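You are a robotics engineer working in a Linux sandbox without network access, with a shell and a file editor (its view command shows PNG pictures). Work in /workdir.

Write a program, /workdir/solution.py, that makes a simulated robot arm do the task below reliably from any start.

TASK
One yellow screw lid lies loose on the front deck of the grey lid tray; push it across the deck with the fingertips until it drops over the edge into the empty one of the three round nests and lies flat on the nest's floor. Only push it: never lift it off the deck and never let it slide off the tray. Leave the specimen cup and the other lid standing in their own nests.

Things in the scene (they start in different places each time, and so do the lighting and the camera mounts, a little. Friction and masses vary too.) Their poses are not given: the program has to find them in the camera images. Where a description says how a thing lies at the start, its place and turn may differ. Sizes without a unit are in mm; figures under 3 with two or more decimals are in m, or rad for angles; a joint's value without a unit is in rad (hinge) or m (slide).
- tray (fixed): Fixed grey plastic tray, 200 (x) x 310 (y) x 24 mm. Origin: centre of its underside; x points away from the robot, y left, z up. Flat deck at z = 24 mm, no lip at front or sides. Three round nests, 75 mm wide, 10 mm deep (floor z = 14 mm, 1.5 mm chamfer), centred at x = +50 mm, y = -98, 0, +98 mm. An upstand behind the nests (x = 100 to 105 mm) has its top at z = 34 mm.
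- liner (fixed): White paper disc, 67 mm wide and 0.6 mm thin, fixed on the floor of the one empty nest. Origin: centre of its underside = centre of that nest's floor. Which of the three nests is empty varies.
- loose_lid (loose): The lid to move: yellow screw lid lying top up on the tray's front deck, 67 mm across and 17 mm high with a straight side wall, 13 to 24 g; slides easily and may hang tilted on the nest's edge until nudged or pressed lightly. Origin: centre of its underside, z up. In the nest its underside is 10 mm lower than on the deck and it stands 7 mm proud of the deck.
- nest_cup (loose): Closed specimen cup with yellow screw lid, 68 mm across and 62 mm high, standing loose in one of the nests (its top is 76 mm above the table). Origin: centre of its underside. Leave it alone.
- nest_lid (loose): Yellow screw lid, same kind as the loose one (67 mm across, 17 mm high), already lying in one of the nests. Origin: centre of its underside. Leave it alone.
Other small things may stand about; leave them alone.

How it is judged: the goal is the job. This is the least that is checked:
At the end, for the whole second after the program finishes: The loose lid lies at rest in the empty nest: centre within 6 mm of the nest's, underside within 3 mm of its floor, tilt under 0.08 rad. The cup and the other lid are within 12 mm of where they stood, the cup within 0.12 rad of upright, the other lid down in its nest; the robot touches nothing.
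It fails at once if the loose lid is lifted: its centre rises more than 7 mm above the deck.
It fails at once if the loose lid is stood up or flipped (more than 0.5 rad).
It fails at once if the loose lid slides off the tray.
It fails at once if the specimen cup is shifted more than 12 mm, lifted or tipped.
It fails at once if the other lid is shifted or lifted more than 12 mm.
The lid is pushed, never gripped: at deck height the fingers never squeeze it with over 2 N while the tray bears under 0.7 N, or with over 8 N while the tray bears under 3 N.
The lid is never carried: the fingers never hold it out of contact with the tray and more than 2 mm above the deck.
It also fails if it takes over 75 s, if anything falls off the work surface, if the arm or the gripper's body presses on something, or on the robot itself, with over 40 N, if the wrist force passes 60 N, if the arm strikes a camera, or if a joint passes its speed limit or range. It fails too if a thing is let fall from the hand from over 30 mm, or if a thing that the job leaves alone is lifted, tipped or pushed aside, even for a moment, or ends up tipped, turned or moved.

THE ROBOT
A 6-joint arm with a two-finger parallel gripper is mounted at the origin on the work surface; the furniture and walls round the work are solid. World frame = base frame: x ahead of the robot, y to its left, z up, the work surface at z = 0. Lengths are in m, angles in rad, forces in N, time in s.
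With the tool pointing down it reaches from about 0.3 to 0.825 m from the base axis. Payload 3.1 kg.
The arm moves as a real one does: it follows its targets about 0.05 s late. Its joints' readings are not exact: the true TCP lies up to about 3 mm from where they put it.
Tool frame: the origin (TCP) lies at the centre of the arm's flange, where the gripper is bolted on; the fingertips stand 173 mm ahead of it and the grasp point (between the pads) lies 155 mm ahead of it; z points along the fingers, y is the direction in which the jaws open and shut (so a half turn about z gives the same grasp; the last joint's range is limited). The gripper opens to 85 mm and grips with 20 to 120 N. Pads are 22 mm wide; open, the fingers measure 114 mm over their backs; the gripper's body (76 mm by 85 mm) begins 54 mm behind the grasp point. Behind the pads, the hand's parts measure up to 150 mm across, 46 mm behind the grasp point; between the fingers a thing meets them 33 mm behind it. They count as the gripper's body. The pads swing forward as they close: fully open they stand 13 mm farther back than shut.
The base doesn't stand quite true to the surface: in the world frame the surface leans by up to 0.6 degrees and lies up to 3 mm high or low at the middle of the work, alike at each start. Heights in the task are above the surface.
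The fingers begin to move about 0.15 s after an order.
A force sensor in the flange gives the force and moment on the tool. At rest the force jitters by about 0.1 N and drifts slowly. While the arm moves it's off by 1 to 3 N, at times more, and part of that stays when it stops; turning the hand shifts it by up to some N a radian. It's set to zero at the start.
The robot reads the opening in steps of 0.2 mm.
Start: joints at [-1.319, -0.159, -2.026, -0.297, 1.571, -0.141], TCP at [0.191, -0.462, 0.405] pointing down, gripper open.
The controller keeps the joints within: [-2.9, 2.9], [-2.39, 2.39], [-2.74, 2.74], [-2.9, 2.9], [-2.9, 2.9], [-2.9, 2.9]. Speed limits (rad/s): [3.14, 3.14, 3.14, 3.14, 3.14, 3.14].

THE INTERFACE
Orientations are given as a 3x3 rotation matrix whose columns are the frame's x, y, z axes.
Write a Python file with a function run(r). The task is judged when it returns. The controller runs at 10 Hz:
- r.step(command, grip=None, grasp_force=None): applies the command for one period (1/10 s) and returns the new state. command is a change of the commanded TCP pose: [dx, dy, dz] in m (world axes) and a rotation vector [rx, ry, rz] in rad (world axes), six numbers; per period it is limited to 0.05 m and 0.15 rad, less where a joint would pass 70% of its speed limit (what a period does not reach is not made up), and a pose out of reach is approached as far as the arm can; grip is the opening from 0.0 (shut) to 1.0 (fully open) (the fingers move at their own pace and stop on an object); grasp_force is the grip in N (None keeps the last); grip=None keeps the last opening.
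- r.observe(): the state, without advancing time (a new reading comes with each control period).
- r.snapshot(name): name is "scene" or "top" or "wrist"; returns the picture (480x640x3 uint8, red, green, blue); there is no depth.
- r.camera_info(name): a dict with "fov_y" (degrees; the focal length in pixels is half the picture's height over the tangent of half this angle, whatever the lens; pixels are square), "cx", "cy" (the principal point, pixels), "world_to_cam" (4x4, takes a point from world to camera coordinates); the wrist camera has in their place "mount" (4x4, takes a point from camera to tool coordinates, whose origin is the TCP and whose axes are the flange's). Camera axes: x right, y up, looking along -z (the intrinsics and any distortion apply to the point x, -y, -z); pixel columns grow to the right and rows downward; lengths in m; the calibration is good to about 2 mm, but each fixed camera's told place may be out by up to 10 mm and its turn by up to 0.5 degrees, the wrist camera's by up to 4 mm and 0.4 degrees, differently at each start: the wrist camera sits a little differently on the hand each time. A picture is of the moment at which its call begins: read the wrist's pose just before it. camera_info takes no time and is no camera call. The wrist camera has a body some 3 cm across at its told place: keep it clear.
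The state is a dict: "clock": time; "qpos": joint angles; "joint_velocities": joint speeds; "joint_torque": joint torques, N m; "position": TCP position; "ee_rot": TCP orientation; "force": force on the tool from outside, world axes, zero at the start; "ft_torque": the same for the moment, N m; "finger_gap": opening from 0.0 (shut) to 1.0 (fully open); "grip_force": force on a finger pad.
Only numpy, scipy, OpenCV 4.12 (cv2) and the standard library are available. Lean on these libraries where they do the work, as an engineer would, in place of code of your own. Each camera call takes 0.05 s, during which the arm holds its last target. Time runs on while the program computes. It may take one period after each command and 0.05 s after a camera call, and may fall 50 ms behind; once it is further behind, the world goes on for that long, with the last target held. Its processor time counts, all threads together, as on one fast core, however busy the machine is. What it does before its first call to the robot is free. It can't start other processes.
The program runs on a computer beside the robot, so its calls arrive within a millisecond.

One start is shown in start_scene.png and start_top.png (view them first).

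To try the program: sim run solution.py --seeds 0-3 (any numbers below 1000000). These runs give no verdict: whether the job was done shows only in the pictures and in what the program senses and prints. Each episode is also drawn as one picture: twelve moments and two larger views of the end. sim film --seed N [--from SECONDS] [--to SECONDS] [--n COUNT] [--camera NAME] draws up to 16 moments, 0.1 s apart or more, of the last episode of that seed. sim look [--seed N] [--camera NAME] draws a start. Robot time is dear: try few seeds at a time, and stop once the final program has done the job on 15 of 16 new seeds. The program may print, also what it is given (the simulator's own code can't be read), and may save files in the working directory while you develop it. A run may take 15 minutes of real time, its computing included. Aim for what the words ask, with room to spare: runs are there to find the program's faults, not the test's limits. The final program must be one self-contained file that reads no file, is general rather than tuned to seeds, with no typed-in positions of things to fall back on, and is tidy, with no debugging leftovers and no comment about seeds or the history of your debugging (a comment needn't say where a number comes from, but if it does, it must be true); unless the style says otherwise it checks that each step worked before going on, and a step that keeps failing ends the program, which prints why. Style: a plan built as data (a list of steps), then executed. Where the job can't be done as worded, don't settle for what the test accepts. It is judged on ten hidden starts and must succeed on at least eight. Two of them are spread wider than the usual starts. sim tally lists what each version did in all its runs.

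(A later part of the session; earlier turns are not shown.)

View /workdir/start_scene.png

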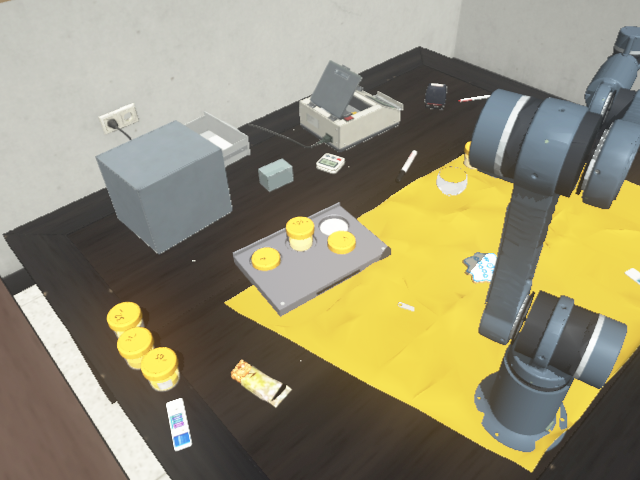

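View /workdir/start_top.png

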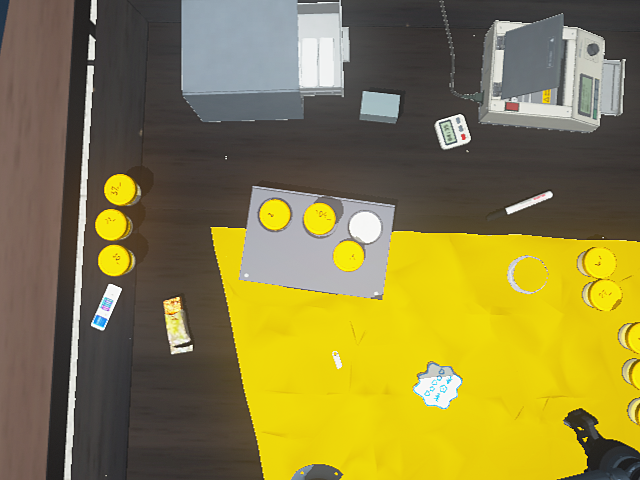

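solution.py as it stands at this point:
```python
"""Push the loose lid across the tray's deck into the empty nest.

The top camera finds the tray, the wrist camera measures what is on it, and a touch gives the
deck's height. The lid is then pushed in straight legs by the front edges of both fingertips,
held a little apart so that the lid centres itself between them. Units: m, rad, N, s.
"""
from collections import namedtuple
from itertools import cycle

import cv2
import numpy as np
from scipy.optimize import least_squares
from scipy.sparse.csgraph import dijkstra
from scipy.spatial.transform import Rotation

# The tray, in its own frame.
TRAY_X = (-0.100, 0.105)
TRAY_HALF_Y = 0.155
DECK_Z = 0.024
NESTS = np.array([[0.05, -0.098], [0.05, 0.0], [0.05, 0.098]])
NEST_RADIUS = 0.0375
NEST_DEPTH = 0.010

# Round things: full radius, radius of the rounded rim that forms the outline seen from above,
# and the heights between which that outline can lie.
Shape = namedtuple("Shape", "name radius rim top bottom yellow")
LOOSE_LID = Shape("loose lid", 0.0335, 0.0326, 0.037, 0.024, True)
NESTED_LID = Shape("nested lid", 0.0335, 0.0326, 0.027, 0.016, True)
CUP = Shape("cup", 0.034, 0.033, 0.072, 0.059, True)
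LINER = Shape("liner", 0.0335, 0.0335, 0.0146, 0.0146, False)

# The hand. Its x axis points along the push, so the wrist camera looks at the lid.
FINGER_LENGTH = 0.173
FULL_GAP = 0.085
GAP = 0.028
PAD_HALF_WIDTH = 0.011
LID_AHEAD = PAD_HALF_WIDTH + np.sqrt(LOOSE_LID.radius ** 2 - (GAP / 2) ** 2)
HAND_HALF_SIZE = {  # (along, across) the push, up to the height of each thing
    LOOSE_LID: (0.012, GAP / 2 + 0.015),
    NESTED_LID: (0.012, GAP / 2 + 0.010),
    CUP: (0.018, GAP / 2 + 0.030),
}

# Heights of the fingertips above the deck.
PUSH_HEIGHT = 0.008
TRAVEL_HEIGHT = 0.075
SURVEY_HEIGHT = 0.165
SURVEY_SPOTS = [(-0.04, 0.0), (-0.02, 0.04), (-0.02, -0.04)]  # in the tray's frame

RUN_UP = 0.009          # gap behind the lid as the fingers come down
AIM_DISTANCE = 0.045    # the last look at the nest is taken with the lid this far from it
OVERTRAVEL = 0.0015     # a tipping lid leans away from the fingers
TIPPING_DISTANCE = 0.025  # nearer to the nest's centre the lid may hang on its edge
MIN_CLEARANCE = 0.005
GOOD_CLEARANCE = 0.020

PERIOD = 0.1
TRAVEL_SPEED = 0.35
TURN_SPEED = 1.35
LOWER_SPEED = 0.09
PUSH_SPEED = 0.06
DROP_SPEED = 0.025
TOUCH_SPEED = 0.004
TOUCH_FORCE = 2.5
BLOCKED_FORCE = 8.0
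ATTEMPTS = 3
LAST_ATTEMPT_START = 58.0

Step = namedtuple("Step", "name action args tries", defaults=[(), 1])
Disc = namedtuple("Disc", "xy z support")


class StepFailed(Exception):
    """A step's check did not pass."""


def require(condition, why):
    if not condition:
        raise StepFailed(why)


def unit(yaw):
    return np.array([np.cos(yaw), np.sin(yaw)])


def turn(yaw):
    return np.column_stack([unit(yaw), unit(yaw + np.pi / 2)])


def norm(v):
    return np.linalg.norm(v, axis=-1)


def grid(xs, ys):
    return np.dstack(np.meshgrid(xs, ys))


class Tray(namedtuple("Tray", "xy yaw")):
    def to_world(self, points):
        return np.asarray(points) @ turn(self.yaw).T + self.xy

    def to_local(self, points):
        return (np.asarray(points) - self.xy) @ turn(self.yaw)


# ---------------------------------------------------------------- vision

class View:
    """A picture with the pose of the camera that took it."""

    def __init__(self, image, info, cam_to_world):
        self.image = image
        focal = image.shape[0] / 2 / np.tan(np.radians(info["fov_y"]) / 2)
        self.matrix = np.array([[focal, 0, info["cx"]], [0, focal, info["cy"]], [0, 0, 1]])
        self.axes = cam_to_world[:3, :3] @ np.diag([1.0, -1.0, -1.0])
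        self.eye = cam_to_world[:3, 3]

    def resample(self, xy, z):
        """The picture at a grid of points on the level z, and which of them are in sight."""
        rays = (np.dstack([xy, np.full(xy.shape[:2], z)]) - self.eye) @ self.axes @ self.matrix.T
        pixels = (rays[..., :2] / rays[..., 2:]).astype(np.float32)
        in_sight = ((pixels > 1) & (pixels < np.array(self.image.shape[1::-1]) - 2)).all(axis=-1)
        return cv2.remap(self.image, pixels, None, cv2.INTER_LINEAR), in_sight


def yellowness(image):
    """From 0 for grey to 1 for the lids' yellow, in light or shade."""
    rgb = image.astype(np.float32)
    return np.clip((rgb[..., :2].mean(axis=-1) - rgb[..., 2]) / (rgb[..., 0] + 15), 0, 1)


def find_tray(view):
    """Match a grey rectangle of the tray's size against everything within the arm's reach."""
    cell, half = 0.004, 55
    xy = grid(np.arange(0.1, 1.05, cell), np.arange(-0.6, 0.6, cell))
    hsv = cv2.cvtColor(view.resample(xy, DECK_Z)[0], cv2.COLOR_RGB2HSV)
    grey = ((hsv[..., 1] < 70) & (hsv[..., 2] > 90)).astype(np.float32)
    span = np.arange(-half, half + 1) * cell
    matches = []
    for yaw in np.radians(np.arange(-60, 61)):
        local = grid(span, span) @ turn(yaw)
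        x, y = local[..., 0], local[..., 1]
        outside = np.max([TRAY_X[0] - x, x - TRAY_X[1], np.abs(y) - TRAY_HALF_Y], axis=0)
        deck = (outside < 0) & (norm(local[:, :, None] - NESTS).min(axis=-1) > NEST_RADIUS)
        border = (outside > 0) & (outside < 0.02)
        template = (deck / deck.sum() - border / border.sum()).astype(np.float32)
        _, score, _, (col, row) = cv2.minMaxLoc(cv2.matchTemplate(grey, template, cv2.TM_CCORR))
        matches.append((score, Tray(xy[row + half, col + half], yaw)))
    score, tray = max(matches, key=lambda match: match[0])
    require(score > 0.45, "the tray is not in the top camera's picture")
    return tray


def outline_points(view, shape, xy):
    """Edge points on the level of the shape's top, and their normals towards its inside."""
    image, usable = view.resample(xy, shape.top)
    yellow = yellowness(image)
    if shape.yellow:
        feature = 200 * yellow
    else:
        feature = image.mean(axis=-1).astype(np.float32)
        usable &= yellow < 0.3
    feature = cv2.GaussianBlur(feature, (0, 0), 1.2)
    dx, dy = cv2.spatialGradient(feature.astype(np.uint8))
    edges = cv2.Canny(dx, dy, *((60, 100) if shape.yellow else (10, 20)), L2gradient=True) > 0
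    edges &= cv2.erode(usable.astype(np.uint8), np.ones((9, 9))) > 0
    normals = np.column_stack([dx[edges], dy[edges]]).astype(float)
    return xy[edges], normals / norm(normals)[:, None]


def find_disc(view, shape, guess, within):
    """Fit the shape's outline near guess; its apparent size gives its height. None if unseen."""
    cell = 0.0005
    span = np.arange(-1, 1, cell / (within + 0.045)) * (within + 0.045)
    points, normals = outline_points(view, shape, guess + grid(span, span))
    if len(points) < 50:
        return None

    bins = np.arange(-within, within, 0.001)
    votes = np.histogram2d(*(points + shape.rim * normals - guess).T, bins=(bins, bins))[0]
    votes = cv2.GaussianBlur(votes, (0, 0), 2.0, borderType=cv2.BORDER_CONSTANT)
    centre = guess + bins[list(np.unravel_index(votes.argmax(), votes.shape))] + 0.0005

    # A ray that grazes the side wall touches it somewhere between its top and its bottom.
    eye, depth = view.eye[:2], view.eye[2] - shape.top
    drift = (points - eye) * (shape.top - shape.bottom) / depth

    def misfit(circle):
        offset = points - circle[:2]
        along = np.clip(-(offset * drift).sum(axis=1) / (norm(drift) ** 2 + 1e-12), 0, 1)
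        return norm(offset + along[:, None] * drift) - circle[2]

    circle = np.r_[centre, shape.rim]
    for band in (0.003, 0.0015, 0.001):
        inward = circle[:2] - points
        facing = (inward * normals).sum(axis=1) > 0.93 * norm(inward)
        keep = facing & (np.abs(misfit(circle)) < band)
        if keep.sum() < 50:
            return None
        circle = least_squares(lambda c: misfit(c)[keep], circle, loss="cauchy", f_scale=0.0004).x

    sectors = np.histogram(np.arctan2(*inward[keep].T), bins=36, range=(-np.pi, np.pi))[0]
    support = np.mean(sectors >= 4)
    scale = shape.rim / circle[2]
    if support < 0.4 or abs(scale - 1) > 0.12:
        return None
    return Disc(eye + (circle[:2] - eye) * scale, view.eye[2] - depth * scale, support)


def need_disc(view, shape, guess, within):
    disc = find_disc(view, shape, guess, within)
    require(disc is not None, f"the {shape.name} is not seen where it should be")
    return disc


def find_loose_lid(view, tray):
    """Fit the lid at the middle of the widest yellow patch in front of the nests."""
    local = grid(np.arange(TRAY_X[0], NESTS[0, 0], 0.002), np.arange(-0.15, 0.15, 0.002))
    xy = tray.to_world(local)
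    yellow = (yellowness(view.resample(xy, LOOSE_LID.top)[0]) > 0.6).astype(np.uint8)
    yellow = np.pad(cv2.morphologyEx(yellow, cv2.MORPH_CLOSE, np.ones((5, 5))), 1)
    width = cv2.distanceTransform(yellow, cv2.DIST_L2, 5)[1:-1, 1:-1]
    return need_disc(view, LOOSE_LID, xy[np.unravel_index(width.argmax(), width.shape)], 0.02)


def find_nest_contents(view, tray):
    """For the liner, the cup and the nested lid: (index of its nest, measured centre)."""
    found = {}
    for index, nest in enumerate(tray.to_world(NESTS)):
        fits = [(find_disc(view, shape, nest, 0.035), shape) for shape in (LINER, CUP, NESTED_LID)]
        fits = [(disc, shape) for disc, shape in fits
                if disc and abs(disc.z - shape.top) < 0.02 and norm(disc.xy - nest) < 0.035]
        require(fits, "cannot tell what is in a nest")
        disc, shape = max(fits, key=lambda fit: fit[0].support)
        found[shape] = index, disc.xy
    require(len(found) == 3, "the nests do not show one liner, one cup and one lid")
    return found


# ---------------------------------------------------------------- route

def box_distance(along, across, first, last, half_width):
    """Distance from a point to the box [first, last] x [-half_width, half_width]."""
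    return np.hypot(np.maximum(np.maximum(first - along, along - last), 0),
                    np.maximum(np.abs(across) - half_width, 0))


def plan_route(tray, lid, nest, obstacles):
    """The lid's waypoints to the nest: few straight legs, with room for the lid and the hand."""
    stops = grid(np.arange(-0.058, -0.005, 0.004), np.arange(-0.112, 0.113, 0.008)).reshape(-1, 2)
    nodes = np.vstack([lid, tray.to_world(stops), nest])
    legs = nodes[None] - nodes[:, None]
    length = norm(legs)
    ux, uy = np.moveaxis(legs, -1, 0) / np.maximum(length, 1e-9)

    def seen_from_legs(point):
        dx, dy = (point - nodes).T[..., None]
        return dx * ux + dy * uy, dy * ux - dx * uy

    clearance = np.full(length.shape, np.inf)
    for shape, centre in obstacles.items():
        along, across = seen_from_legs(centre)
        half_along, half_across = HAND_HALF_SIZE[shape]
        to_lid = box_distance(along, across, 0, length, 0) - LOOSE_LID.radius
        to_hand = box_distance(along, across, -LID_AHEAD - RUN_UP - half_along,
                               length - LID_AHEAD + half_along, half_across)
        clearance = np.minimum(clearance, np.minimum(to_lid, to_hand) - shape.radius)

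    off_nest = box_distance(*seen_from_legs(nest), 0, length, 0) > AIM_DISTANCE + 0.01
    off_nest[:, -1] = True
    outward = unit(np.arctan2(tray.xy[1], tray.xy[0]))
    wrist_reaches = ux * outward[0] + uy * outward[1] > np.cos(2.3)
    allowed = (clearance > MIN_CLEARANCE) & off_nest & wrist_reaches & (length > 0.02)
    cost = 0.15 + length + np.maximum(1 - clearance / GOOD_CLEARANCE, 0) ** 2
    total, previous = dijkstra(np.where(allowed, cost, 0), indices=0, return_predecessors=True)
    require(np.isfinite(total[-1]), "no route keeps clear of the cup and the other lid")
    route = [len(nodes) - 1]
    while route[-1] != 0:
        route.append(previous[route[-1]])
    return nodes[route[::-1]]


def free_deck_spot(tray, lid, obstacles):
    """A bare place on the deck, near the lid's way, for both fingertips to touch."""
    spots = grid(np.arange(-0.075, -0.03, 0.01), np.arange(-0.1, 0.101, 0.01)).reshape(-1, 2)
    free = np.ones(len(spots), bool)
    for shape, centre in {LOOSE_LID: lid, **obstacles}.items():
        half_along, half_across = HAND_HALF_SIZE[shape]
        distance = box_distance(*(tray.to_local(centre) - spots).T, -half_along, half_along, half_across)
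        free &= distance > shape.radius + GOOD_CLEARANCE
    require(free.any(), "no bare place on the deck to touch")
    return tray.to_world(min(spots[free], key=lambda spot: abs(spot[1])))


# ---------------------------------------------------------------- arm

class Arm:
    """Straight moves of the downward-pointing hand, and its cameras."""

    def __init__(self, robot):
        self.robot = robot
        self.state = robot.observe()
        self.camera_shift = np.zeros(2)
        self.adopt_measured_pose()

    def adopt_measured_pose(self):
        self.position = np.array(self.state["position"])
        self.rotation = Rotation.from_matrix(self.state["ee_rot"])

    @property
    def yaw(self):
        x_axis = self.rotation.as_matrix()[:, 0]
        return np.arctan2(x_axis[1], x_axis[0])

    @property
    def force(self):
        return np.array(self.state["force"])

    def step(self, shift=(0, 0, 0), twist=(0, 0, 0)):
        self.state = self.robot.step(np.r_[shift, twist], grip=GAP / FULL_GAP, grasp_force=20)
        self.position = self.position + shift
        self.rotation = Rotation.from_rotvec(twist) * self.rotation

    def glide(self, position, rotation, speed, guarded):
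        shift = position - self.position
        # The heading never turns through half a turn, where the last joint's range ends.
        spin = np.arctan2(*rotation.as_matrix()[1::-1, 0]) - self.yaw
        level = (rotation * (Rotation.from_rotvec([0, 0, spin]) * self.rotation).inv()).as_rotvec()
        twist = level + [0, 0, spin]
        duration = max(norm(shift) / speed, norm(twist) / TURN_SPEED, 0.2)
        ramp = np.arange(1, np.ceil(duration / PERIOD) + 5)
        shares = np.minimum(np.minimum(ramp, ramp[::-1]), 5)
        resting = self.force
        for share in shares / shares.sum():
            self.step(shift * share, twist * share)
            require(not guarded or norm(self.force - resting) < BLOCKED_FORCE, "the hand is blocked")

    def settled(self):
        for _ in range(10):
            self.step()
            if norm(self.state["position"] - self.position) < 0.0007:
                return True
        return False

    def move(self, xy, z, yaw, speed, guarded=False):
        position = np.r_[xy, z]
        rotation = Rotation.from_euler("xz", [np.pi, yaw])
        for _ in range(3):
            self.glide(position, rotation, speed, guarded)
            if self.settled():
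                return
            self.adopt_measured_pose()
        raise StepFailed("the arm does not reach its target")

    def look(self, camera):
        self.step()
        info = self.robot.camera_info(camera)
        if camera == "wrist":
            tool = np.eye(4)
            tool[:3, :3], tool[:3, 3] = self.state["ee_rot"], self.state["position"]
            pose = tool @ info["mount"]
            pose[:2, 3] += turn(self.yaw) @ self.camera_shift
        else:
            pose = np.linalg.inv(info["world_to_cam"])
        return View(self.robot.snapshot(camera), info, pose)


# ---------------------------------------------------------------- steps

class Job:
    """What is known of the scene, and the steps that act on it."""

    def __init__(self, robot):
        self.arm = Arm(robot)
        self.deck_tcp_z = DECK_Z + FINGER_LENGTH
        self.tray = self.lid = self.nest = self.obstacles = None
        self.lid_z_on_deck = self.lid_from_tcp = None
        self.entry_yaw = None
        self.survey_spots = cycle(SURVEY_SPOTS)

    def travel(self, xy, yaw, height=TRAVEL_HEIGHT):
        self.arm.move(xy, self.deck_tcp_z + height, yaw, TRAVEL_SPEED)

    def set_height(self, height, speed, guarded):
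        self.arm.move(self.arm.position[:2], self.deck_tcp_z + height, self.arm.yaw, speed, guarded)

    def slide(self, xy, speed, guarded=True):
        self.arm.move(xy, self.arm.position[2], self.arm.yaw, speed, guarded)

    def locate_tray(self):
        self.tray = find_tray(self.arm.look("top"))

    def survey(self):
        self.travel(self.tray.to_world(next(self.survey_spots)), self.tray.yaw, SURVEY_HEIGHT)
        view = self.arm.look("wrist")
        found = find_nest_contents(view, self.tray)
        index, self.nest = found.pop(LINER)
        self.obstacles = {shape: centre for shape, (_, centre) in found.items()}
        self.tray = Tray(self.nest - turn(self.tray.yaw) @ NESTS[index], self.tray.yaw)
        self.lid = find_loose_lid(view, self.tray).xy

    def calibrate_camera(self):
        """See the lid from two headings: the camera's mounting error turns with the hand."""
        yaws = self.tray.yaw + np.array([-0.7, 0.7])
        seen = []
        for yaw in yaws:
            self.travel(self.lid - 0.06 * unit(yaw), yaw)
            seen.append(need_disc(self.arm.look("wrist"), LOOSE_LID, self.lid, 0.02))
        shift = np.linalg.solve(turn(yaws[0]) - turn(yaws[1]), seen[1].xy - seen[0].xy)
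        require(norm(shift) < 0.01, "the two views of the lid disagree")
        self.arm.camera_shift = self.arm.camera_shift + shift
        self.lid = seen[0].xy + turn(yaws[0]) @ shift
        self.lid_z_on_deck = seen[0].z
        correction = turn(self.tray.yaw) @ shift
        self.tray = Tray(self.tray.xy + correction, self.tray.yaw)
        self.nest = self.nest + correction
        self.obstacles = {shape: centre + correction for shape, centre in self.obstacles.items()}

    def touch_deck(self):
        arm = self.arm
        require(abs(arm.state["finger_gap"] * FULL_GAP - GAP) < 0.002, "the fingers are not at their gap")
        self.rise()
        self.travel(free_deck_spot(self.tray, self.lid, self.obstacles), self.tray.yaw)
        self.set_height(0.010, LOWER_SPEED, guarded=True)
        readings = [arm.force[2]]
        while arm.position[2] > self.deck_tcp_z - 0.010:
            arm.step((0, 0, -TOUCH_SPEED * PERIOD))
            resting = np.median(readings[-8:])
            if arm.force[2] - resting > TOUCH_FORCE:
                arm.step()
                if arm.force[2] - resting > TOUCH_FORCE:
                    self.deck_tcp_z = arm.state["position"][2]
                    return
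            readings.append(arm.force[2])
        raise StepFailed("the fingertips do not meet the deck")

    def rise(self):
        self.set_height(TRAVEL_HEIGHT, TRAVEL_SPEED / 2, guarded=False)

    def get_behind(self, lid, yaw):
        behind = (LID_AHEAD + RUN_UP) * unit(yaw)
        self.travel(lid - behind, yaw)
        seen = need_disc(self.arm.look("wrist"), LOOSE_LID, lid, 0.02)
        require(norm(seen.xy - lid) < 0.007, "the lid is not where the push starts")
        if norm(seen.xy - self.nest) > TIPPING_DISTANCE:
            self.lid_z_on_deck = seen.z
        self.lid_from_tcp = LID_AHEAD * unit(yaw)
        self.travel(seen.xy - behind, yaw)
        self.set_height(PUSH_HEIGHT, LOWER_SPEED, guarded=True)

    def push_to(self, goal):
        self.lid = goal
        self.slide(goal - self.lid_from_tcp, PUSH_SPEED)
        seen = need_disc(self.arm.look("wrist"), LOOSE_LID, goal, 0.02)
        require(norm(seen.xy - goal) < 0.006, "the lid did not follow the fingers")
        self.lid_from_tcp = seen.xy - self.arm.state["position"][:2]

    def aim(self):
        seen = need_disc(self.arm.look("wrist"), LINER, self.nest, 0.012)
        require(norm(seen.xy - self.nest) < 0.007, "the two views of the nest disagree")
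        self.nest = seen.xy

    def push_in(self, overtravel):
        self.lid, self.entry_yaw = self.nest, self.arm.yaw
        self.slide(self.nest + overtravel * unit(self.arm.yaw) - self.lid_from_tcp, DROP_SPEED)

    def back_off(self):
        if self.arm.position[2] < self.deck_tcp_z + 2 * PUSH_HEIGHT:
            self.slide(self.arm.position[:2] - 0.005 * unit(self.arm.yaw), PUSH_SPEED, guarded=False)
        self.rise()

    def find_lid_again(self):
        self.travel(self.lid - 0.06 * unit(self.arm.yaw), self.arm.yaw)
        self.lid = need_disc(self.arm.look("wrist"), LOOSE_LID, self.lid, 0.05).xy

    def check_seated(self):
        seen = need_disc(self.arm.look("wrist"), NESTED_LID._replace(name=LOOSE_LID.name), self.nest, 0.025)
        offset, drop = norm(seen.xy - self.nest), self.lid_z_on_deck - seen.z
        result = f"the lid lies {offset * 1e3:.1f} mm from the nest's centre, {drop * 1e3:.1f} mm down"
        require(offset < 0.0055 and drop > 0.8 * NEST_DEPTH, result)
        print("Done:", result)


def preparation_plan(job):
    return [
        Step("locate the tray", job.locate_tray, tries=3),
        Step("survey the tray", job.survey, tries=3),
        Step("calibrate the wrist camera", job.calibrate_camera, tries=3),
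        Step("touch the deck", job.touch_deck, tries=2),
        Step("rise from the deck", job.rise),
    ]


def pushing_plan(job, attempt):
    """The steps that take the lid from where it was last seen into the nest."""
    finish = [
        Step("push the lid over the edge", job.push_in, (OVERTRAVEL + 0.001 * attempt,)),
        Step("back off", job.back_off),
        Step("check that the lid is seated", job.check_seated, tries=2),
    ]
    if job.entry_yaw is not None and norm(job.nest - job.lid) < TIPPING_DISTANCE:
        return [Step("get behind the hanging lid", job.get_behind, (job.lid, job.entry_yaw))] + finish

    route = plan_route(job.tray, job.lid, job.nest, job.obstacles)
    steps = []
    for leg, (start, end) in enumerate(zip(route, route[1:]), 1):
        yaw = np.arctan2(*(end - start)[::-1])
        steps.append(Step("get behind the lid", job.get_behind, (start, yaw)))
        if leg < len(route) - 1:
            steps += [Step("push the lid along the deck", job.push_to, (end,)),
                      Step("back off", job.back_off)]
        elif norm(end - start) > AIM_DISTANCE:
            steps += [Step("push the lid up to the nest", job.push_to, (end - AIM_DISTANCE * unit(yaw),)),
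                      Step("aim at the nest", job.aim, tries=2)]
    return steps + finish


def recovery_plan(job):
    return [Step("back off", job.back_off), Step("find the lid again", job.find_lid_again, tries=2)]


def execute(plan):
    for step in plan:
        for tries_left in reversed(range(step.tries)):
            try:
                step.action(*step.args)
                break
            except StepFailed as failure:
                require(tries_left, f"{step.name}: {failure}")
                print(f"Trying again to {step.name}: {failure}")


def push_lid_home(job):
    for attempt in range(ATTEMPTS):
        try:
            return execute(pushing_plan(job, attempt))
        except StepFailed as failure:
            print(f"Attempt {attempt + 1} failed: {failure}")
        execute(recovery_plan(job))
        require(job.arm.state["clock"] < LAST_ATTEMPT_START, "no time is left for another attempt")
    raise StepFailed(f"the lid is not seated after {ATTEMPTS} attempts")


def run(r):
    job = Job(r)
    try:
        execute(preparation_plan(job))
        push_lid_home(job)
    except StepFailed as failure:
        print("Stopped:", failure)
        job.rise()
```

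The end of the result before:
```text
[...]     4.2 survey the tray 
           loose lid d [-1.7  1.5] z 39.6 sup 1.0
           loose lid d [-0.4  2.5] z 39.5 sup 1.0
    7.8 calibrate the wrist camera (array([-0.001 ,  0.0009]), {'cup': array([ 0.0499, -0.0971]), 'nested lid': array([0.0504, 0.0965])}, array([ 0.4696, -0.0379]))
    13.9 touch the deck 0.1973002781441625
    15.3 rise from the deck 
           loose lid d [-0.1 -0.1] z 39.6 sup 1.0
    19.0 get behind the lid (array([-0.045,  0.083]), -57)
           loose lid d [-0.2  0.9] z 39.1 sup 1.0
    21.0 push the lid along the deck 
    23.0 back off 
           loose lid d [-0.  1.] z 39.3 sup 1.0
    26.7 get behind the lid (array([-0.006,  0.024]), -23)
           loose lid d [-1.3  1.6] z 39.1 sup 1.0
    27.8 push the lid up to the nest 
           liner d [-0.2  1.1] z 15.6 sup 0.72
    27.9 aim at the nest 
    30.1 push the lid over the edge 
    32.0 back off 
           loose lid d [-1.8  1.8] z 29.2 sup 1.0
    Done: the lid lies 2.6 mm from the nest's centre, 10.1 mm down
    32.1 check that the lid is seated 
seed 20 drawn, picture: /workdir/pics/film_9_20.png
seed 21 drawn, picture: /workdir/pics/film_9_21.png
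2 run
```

```bash
cd /workdir; cat solution.py > dbg2.py; cat >> dbg2.py <<'E'

def run(r):
    job=Job(r);execute(preparation_plan(job))
    def meas():
        job.travel(job.tray.to_world([-.04,0]),job.tray.yaw,SURVEY_HEIGHT)
        job.arm.step();v=job.arm.look('top');w=job.arm.look('wrist')
        return w,{k:find_disc(w,k,c,.02) for k,c in job.obstacles.items()}
    w0,a=meas();print('lid',job.tray.to_local(job.lid),{k.name:job.tray.to_local(c).round(3) for k,c in job.obstacles.items()})
    push_lid_home(job);w1,b=meas()
    for k in a:print(k.name,'moved mm',((b[k].xy-a[k].xy)*1e3).round(2))
    cv2.imwrite('d/ba%d.png'%int(job.tray.xy[0]*1e4),np.hstack([w0.image,w1.image])[...,::-1])
E
sim run dbg2.py --seeds 128;sim run dbg2.py --seeds 138; sim run dbg2.py --seeds 127; python3 -c "
import cv2,glob,numpy as np
cv2.imwrite('m.png',np.vstack([cv2.imread(f) for f in glob.glob('d/ba*.png')]))"
```

View /workdir/m.png

```text
seed 128: stopped at 44.29 s: the program stopped with an error, or used up its computing time (44.29 s, 0.29 s of it while the program computed)
  peaks (forces smoothed over 0.04 s; joint_speed as a share of its limit): {'wrist_N': 9.11, 'joint_speed': 0.49}
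  printed:
    Traceback (most recent call last):
      File "/workdir/dbg2.py", line 560, in run
        push_lid_home(job);w1,b=meas()
                                ~~~~^^
      File "/workdir/dbg2.py", line 556, in meas
        job.travel(job.tray.to_world([-.04,0]),job.tray.yaw,SURVEY_HEIGHT)
        ~~~~~~~~~~^^^^^^^^^^^^^^^^^^^^^^^^^^^^^^^^^^^^^^^^^^^^^^^^^^^^^^^^
      File "/workdir/dbg2.py", line 382, in travel
        self.arm.move(xy, self.deck_tcp_z + height, yaw, TRAVEL_SPEED)
        ~~~~~~~~~~~~~^^^^^^^^^^^^^^^^^^^^^^^^^^^^^^^^^^^^^^^^^^^^^^^^^
      File "/workdir/dbg2.py", line 353, in move
        raise StepFailed("the arm does not reach its target")
    program.StepFailed: the arm does not reach its target
    lid [-0.0294557  -0.04738888] {'nested lid': array([ 0.047, -0.094]), 'cup': array([0.049, 0.002])}
    Done: the lid lies 2.5 mm from the nest's centre, 11.1 mm down
seed 128 drawn, picture: /workdir/pics/film_10_128.png
1 run
seed 138: ran (40.48 s, 0.28 s of it while the program computed)
  peaks (forces smoothed over 0.04 s; joint_speed as a share of its limit): {'wrist_N': 8.97, 'joint_speed': 0.47}
  printed:
    lid [-0.04005168  0.03584928] {'cup': array([ 0.051, -0.   ]), 'nested lid': array([0.051, 0.095])}
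    Done: the lid lies 2.5 mm from the nest's centre, 11.4 mm down
    cup moved mm [-0.02 -0.01]
    nested lid moved mm [ 0.01 -0.03]
seed 138 drawn, picture: /workdir/pics/film_11_138.png
1 run
seed 127: ran (40.02 s, 0.22 s of it while the program computed)
  peaks (forces smoothed over 0.04 s; joint_speed as a share of its limit): {'wrist_N': 7.64, 'joint_speed': 0.5}
  printed:
    lid [-0.04272399  0.08394942] {'nested lid': array([ 0.05 , -0.001]), 'cup': array([0.051, 0.098])}
    Done: the lid lies 2.6 mm from the nest's centre, 10.6 mm down
    nested lid moved mm [-0.02 -0.03]
    cup moved mm [0.02 0.02]
seed 127 drawn, picture: /workdir/pics/film_12_127.png
1 run
```

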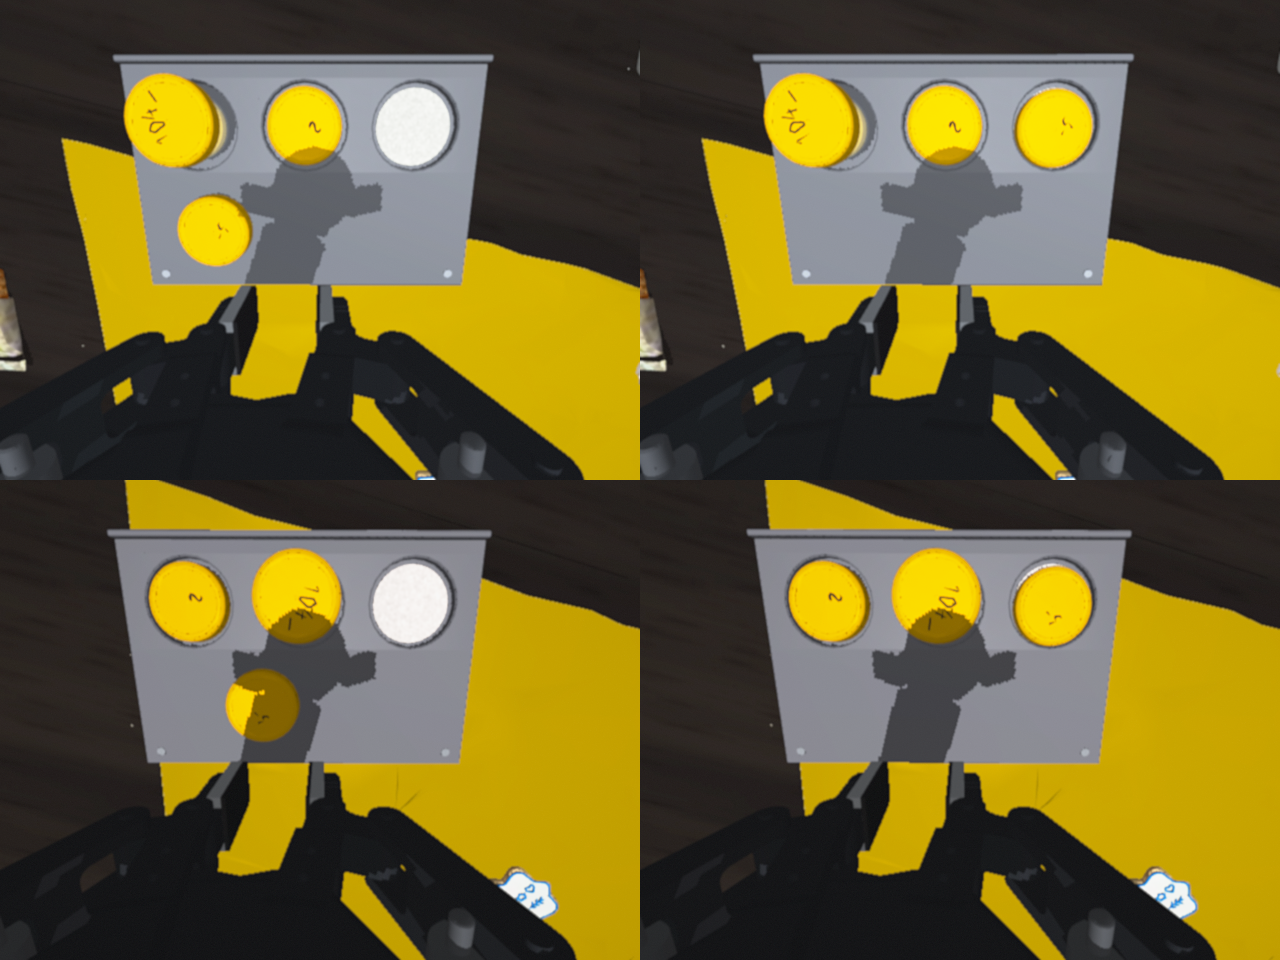

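```bash
cd /workdir; cp dbg2.py dbg3.py; cat >> dbg3.py <<'E'
def settled(self):
    E=[]
    for _ in range(10):
        self.step();E.append(((self.state["position"]-self.position)*1e3).round(1).tolist())
        if norm(self.state["position"] - self.position) < 0.0007:
            print(round(self.state['clock'],1),'ok',len(E),E[-1]);return True
    print(round(self.state['clock'],1),'NO',E);return False
Arm.settled=settled
E
sim run dbg3.py --seeds 128
```

```text
seed 128: stopped at 44.29 s: the program stopped with an error, or used up its computing time (44.29 s, 0.29 s of it while the program computed)
  peaks (forces smoothed over 0.04 s; joint_speed as a share of its limit): {'wrist_N': 9.11, 'joint_speed': 0.49}
  printed:
    Traceback (most recent call last):
      File "/workdir/dbg3.py", line 560, in run
        push_lid_home(job);w1,b=meas()
                                ~~~~^^
      File "/workdir/dbg3.py", line 556, in meas
        job.travel(job.tray.to_world([-.04,0]),job.tray.yaw,SURVEY_HEIGHT)
        ~~~~~~~~~~^^^^^^^^^^^^^^^^^^^^^^^^^^^^^^^^^^^^^^^^^^^^^^^^^^^^^^^^
      File "/workdir/dbg3.py", line 382, in travel
        self.arm.move(xy, self.deck_tcp_z + height, yaw, TRAVEL_SPEED)
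        ~~~~~~~~~~~~~^^^^^^^^^^^^^^^^^^^^^^^^^^^^^^^^^^^^^^^^^^^^^^^^^
      File "/workdir/dbg3.py", line 353, in move
        raise StepFailed("the arm does not reach its target")
    program.StepFailed: the arm does not reach its target
    3.7 NO [[0.5, 2.5, 6.0], [1.1, 1.5, 6.8], [1.4, 1.4, 7.3], [1.6, 1.4, 7.4], [1.8, 1.0, 7.6], [1.9, 0.6, 7.6], [2.1, 0.4, 7.7], [2.1, 0.2, 7.7], [2.1, 0.2, 7.8], [2.1, 0.1, 7.8]]
    4.6 ok 3 [0.2, -0.3, 0.4]
    6.2 ok 3 [-0.2, 0.4, -0.4]
    8.5 ok 7 [0.0, -0.4, 0.0]
    9.4 ok 1 [0.0, 0.1, 0.1]
    11.0 ok 6 [-0.3, 0.5, 0.1]
    12.3 ok 1 [0.0, -0.1, -0.1]
    16.7 ok 3 [-0.3, 0.0, -0.5]
    18.0 ok 6 [0.1, -0.5, 0.4]
    lid [-0.0294557  -0.04738888] {'nested lid': array([ 0.047, -0.094]), 'cup': array([0.049, 0.002])}
    20.7 ok 5 [0.2, 0.1, 0.5]
    21.5 ok 1 [0.0, -0.3, -0.5]
    22.8 ok 1 [-0.0, -0.3, -0.1]
    25.9 ok 1 [-0.0, 0.1, 0.1]
    27.2 ok 5 [0.3, 0.1, -0.6]
    28.3 ok 3 [-0.3, 0.1, -0.2]
    30.5 ok 5 [0.3, -0.1, 0.3]
    31.4 ok 2 [-0.6, 0.3, 0.1]
    32.7 ok 1 [0.0, -0.1, -0.1]
    34.4 ok 1 [0.0, 0.0, 0.0]
    37.1 ok 1 [0.0, 0.0, 0.0]
    38.1 ok 4 [0.3, -0.6, -0.0]
    39.0 ok 1 [-0.3, 0.0, -0.0]
    Done: the lid lies 2.5 mm from the nest's centre, 11.1 mm down
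    41.1 NO [[0.2, 0.1, 2.0], [-0.0, 0.1, 1.2], [-0.1, 0.1, 1.0], [-0.1, 0.1, 0.9], [-0.2, 0.1, 0.9], [-0.2, 0.1, 0.8], [-0.2, 0.1, 0.8], [-0.2, 0.1, 0.8], [-0.2, 0.1, 0.8], [-0.2, 0.1, 0.8]]
    42.7 NO [[0.2, -0.3, -0.8], [0.2, -0.3, -0.8], [0.2, -0.3, -0.8], [0.2, -0.3, -0.8], [0.2, -0.3, -0.8], [0.2, -0.3, -0.8], [0.2, -0.3, -0.8], [0.2, -0.3, -0.8], [0.2, -0.3, -0.8], [0.2, -0.3, -0.8]]
    44.3 NO [[0.2, -0.3, -1.0], [0.2, -0.3, -1.0], [0.2, -0.3, -1.0], [0.2, -0.3, -1.0], [0.2, -0.3, -0.9], [0.2, -0.3, -1.0], [0.2, -0.2, -1.0], [0.1, 0.2, -1.0], [0.0, 0.3, -1.0], [0.0, 0.3, -1.0]]
seed 128 drawn, picture: /workdir/pics/film_13_128.png
1 run
```

```bash
cd /workdir; python3 - <<'E'
s=open('solution.py').read()
def rep(a,b):
    global s
    assert s.count(a)==1,a
    s=s.replace(a,b)
rep('''        for _ in range(10):
            self.step()
            if norm(self.state["position"] - self.position) < 0.0007:
                return True
        return False
''','''        """Wait for the arm to catch up; joint friction may hold it just short of its target."""
        for _ in range(10):
            self.step()
            error = norm(self.state["position"] - self.position)
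            if error < 0.0007:
                break
        return error < 0.002
''')
rep('seen.xy - self.arm.state["position"][:2]','seen.xy - self.arm.position[:2]')
rep('''        # The heading never turns through half a turn, where the last joint's range ends.
''','''        # The heading never passes through +-pi, which lies outside the last joint's range.
''')
rep('''    except StepFailed as failure:
        print("Stopped:", failure)
        job.rise()
''','''    except StepFailed as failure:
        print("Stopped:", failure)
        if job.arm.position[2] < job.deck_tcp_z + TRAVEL_HEIGHT:
            with suppress(StepFailed):
                job.rise()
''')
rep("from itertools","from contextlib import suppress\nfrom itertools")
rep("def find_disc(view, shape, guess, within):\n    \"\"\"Fit the shape's outline near guess; its apparent size gives its height. None if unseen.\"\"\"\n    cell = 0.0005\n    span = np.arange(-1, 1, cell / (within + 0.045)) * (within + 0.045)\n",
"def find_disc(view, shape, guess, within):\n    \"\"\"Fit the shape's outline near guess; its apparent size gives its height. None if unseen.\"\"\"\n    span = np.arange(-within - 0.045, within + 0.045, 0.0005)\n")
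open('solution.py','w').write(s)
E
python3 -m pyflakes solution.py 2>/dev/null; sim run solution.py --seeds 2000-2003
```

```text
seed 2000: ran (27.84 s, 0.24 s of it while the program computed)
  peaks (forces smoothed over 0.04 s; joint_speed as a share of its limit): {'wrist_N': 9.41, 'joint_speed': 0.49}
  printed:
    Done: the lid lies 1.7 mm from the nest's centre, 10.7 mm down
seed 2001: ran (33.83 s, 0.53 s of it while the program computed)
  peaks (forces smoothed over 0.04 s; joint_speed as a share of its limit): {'wrist_N': 10.12, 'joint_speed': 0.52}
  printed:
    Done: the lid lies 2.5 mm from the nest's centre, 9.9 mm down
seed 2002: ran (27.52 s, 0.42 s of it while the program computed)
  peaks (forces smoothed over 0.04 s; joint_speed as a share of its limit): {'wrist_N': 12.15, 'joint_speed': 0.49}
  printed:
    Done: the lid lies 2.5 mm from the nest's centre, 10.5 mm down
seed 2003: ran (34.72 s, 0.52 s of it while the program computed)
  peaks (forces smoothed over 0.04 s; joint_speed as a share of its limit): {'wrist_N': 4.36, 'joint_speed': 0.49}
  printed:
    Done: the lid lies 2.0 mm from the nest's centre, 10.2 mm down
seed 2000 drawn, picture: /workdir/pics/film_17_2000.png
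seed 2001 drawn, picture: /workdir/pics/film_17_2001.png
seed 2002 drawn, picture: /workdir/pics/film_17_2002.png
seed 2003 drawn, picture: /workdir/pics/film_17_2003.png
4 run
```

```bash
cd /workdir; cat > t3.py <<'E'
from solution import *
rng=np.random.default_rng(0);res=[]
for i in range(900):
    tr=Tray(np.array([rng.uniform(.42,.7),rng.uniform(-.22,.22)]),rng.uniform(-.45,.45))
    e,c,l=rng.permutation(3);N=tr.to_world(NESTS)
    lid=tr.to_world([rng.uniform(-.068,0),rng.uniform(-.122,.122)])
    ob={CUP:N[c]+rng.uniform(-.002,.002,2),NESTED_LID:N[l]+rng.uniform(-.002,.002,2)}
    d=min(norm(lid-v) for v in ob.values())
    if d<.075:continue
    try: free_deck_spot(tr,lid,ob);n=len(plan_route(tr,lid,N[e],ob))-1
    except StepFailed as x:
        n=0
        if d>.084:print(round(d*1e3),tr.to_local(lid).round(3),'e,c',e,c,x)
    res.append((d,n))
res=np.array(res)
for a,b in[(.075,.08),(.08,.085),(.085,.09),(.09,.1),(.1,1)]:
    print(a,b,np.bincount(res[(res[:,0]>=a)&(res[:,0]<b),1].astype(int),minlength=5))
E
python3 t3.py
```

```text
85 [-0.02   0.044] e,c 0 1 no route keeps clear of the cup and the other lid
0.075 0.08 [31  5 14  1  0]
0.08 0.085 [10  6 33  6  0]
0.085 0.09 [ 0 14 37  3  0]
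0.09 0.1 [ 0 38 97  0  0]
0.1 1 [  0 253 149   0   0]
```

```bash
cd /workdir; sim run solution.py --seeds 2004-2009 | grep -v drawn
```

```text
seed 2004: ran (26.07 s, 0.57 s of it while the program computed)
  peaks (forces smoothed over 0.04 s; joint_speed as a share of its limit): {'wrist_N': 9.4, 'joint_speed': 0.53}
  printed:
    Done: the lid lies 1.6 mm from the nest's centre, 9.4 mm down
seed 2005: ran (36.8 s, 0.2 s of it while the program computed)
  peaks (forces smoothed over 0.04 s; joint_speed as a share of its limit): {'wrist_N': 5.87, 'joint_speed': 0.49}
  printed:
    Done: the lid lies 3.0 mm from the nest's centre, 10.2 mm down
seed 2006: ran (34.68 s, 0.28 s of it while the program computed)
  peaks (forces smoothed over 0.04 s; joint_speed as a share of its limit): {'wrist_N': 6.95, 'joint_speed': 0.48}
  printed:
    Done: the lid lies 1.2 mm from the nest's centre, 9.0 mm down
seed 2007: ran (33.96 s, 0.36 s of it while the program computed)
  peaks (forces smoothed over 0.04 s; joint_speed as a share of its limit): {'wrist_N': 9.33, 'joint_speed': 0.51}
  printed:
    Done: the lid lies 2.8 mm from the nest's centre, 10.4 mm down
seed 2008: ran (27.78 s, 0.48 s of it while the program computed)
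  peaks (forces smoothed over 0.04 s; joint_speed as a share of its limit): {'wrist_N': 9.62, 'joint_speed': 0.45}
  printed:
    Done: the lid lies 1.5 mm from the nest's centre, 10.3 mm down
seed 2009: ran (26.57 s, 0.17 s of it while the program computed)
  peaks (forces smoothed over 0.04 s; joint_speed as a share of its limit): {'wrist_N': 7.07, 'joint_speed': 0.44}
  printed:
    Done: the lid lies 3.1 mm from the nest's centre, 9.5 mm down
6 run
```

```bash
cd /workdir; sim run solution.py --seeds 2010-2015 | grep -v drawn; python3 -c "
import cv2,glob,numpy as np
F=sorted(glob.glob('pics/film_*_20[01][0-9].png'),key=lambda f:f[-8:]);print(len(F))
I=[cv2.resize(cv2.imread(f)[675:,:600],(480,360)) for f in F]
cv2.imwrite('m.png',np.vstack([np.hstack(I[i:i+4]) for i in range(0,16,4)]))"; sim tally
```

View /workdir/m.png

```text
seed 2010: ran (35.96 s, 0.26 s of it while the program computed)
  peaks (forces smoothed over 0.04 s; joint_speed as a share of its limit): {'wrist_N': 5.46, 'joint_speed': 0.48}
  printed:
    Done: the lid lies 1.3 mm from the nest's centre, 9.8 mm down
seed 2011: ran (41.74 s, 0.24 s of it while the program computed)
  peaks (forces smoothed over 0.04 s; joint_speed as a share of its limit): {'wrist_N': 5.11, 'joint_speed': 0.49}
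  printed:
    Done: the lid lies 1.1 mm from the nest's centre, 9.9 mm down
seed 2012: ran (35.78 s, 0.48 s of it while the program computed)
  peaks (forces smoothed over 0.04 s; joint_speed as a share of its limit): {'wrist_N': 10.39, 'joint_speed': 0.51}
  printed:
    Done: the lid lies 1.5 mm from the nest's centre, 9.4 mm down
seed 2013: ran (26.15 s, 0.25 s of it while the program computed)
  peaks (forces smoothed over 0.04 s; joint_speed as a share of its limit): {'wrist_N': 5.27, 'joint_speed': 0.47}
  printed:
    Done: the lid lies 1.3 mm from the nest's centre, 9.7 mm down
seed 2014: ran (27.82 s, 0.42 s of it while the program computed)
  peaks (forces smoothed over 0.04 s; joint_speed as a share of its limit): {'wrist_N': 5.44, 'joint_speed': 0.53}
  printed:
    Done: the lid lies 2.0 mm from the nest's centre, 10.4 mm down
seed 2015: ran (25.86 s, 0.16 s of it while the program computed)
  peaks (forces smoothed over 0.04 s; joint_speed as a share of its limit): {'wrist_N': 8.03, 'joint_speed': 0.51}
  printed:
    Done: the lid lies 2.1 mm from the nest's centre, 10.6 mm down
6 run
16
version 1, probe.py: 1 runs, on seeds 3; peak wrist force 1 N, highest fall 0 mm, largest shift of a thing to be left alone 0 mm
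version 2, probe.py: 1 runs, on seeds 5; peak wrist force 12 N, highest fall 0 mm, largest shift of a thing to be left alone 0 mm
version 3, dbg.py: 5 runs, on seeds 3,5,100,111,128; peak wrist force 10 N, highest fall 1 mm, largest shift of a thing to be left alone 0 mm
version 4, dbg_short.py: 2 runs, on seeds 20-21; peak wrist force 10 N, highest fall 1 mm, largest shift of a thing to be left alone 0 mm
version 5, dbg2.py: 3 runs, on seeds 127-128,138; peak wrist force 9 N, highest fall 1 mm, largest shift of a thing to be left alone 0 mm
version 6, dbg3.py: 1 runs, on seeds 128; peak wrist force 9 N, highest fall 1 mm, largest shift of a thing to be left alone 0 mm
version 7, solution.py as it stands: 16 runs, on seeds 2000-2015; peak wrist force 12 N, highest fall 2 mm, largest shift of a thing to be left alone 0 mm
```

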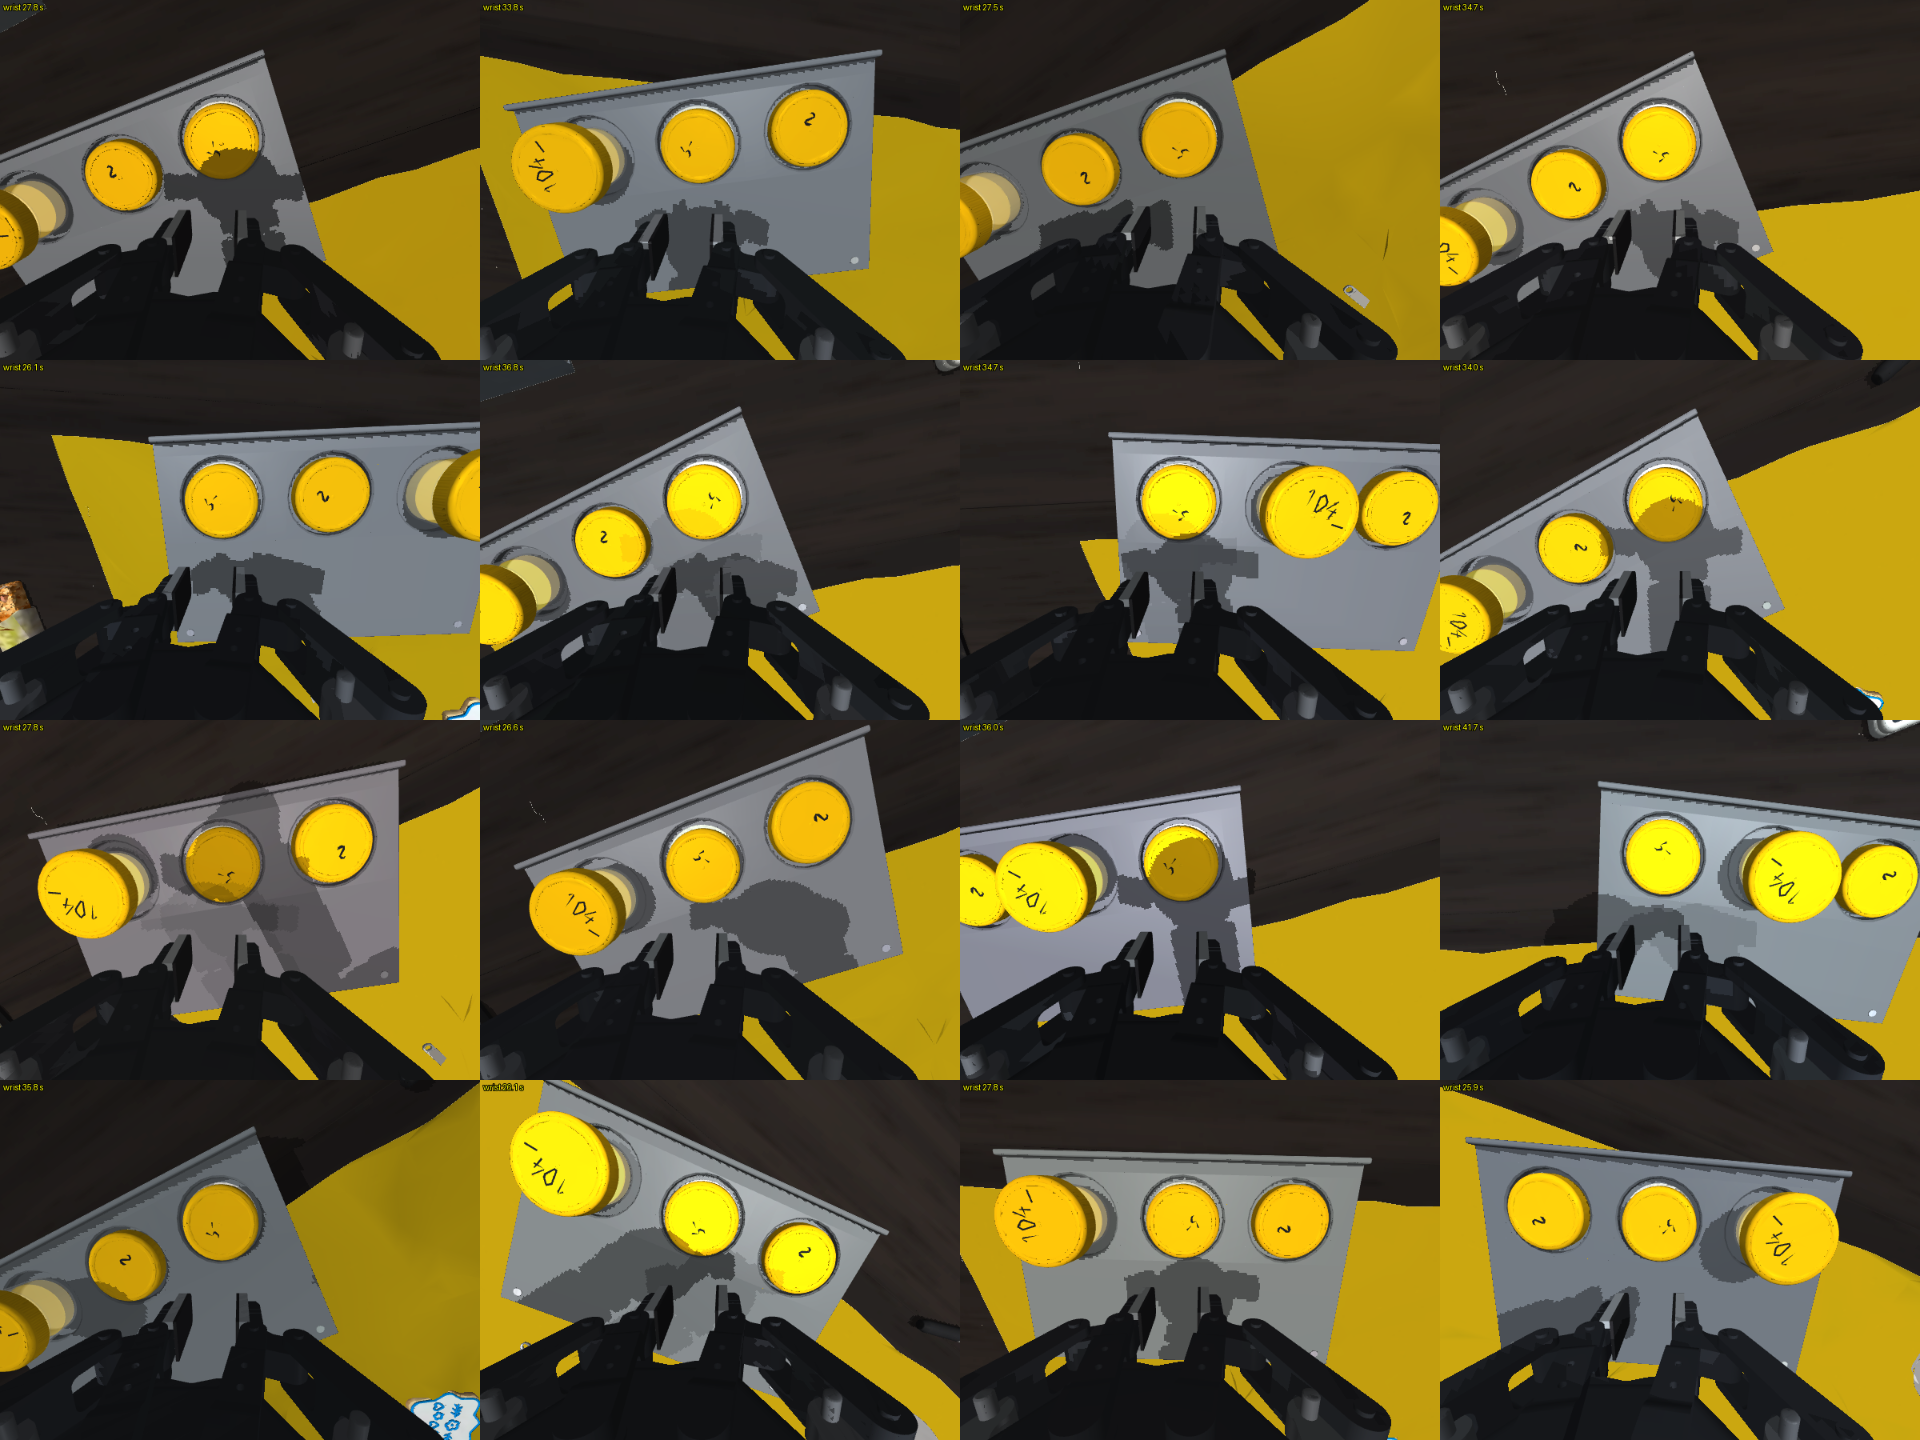

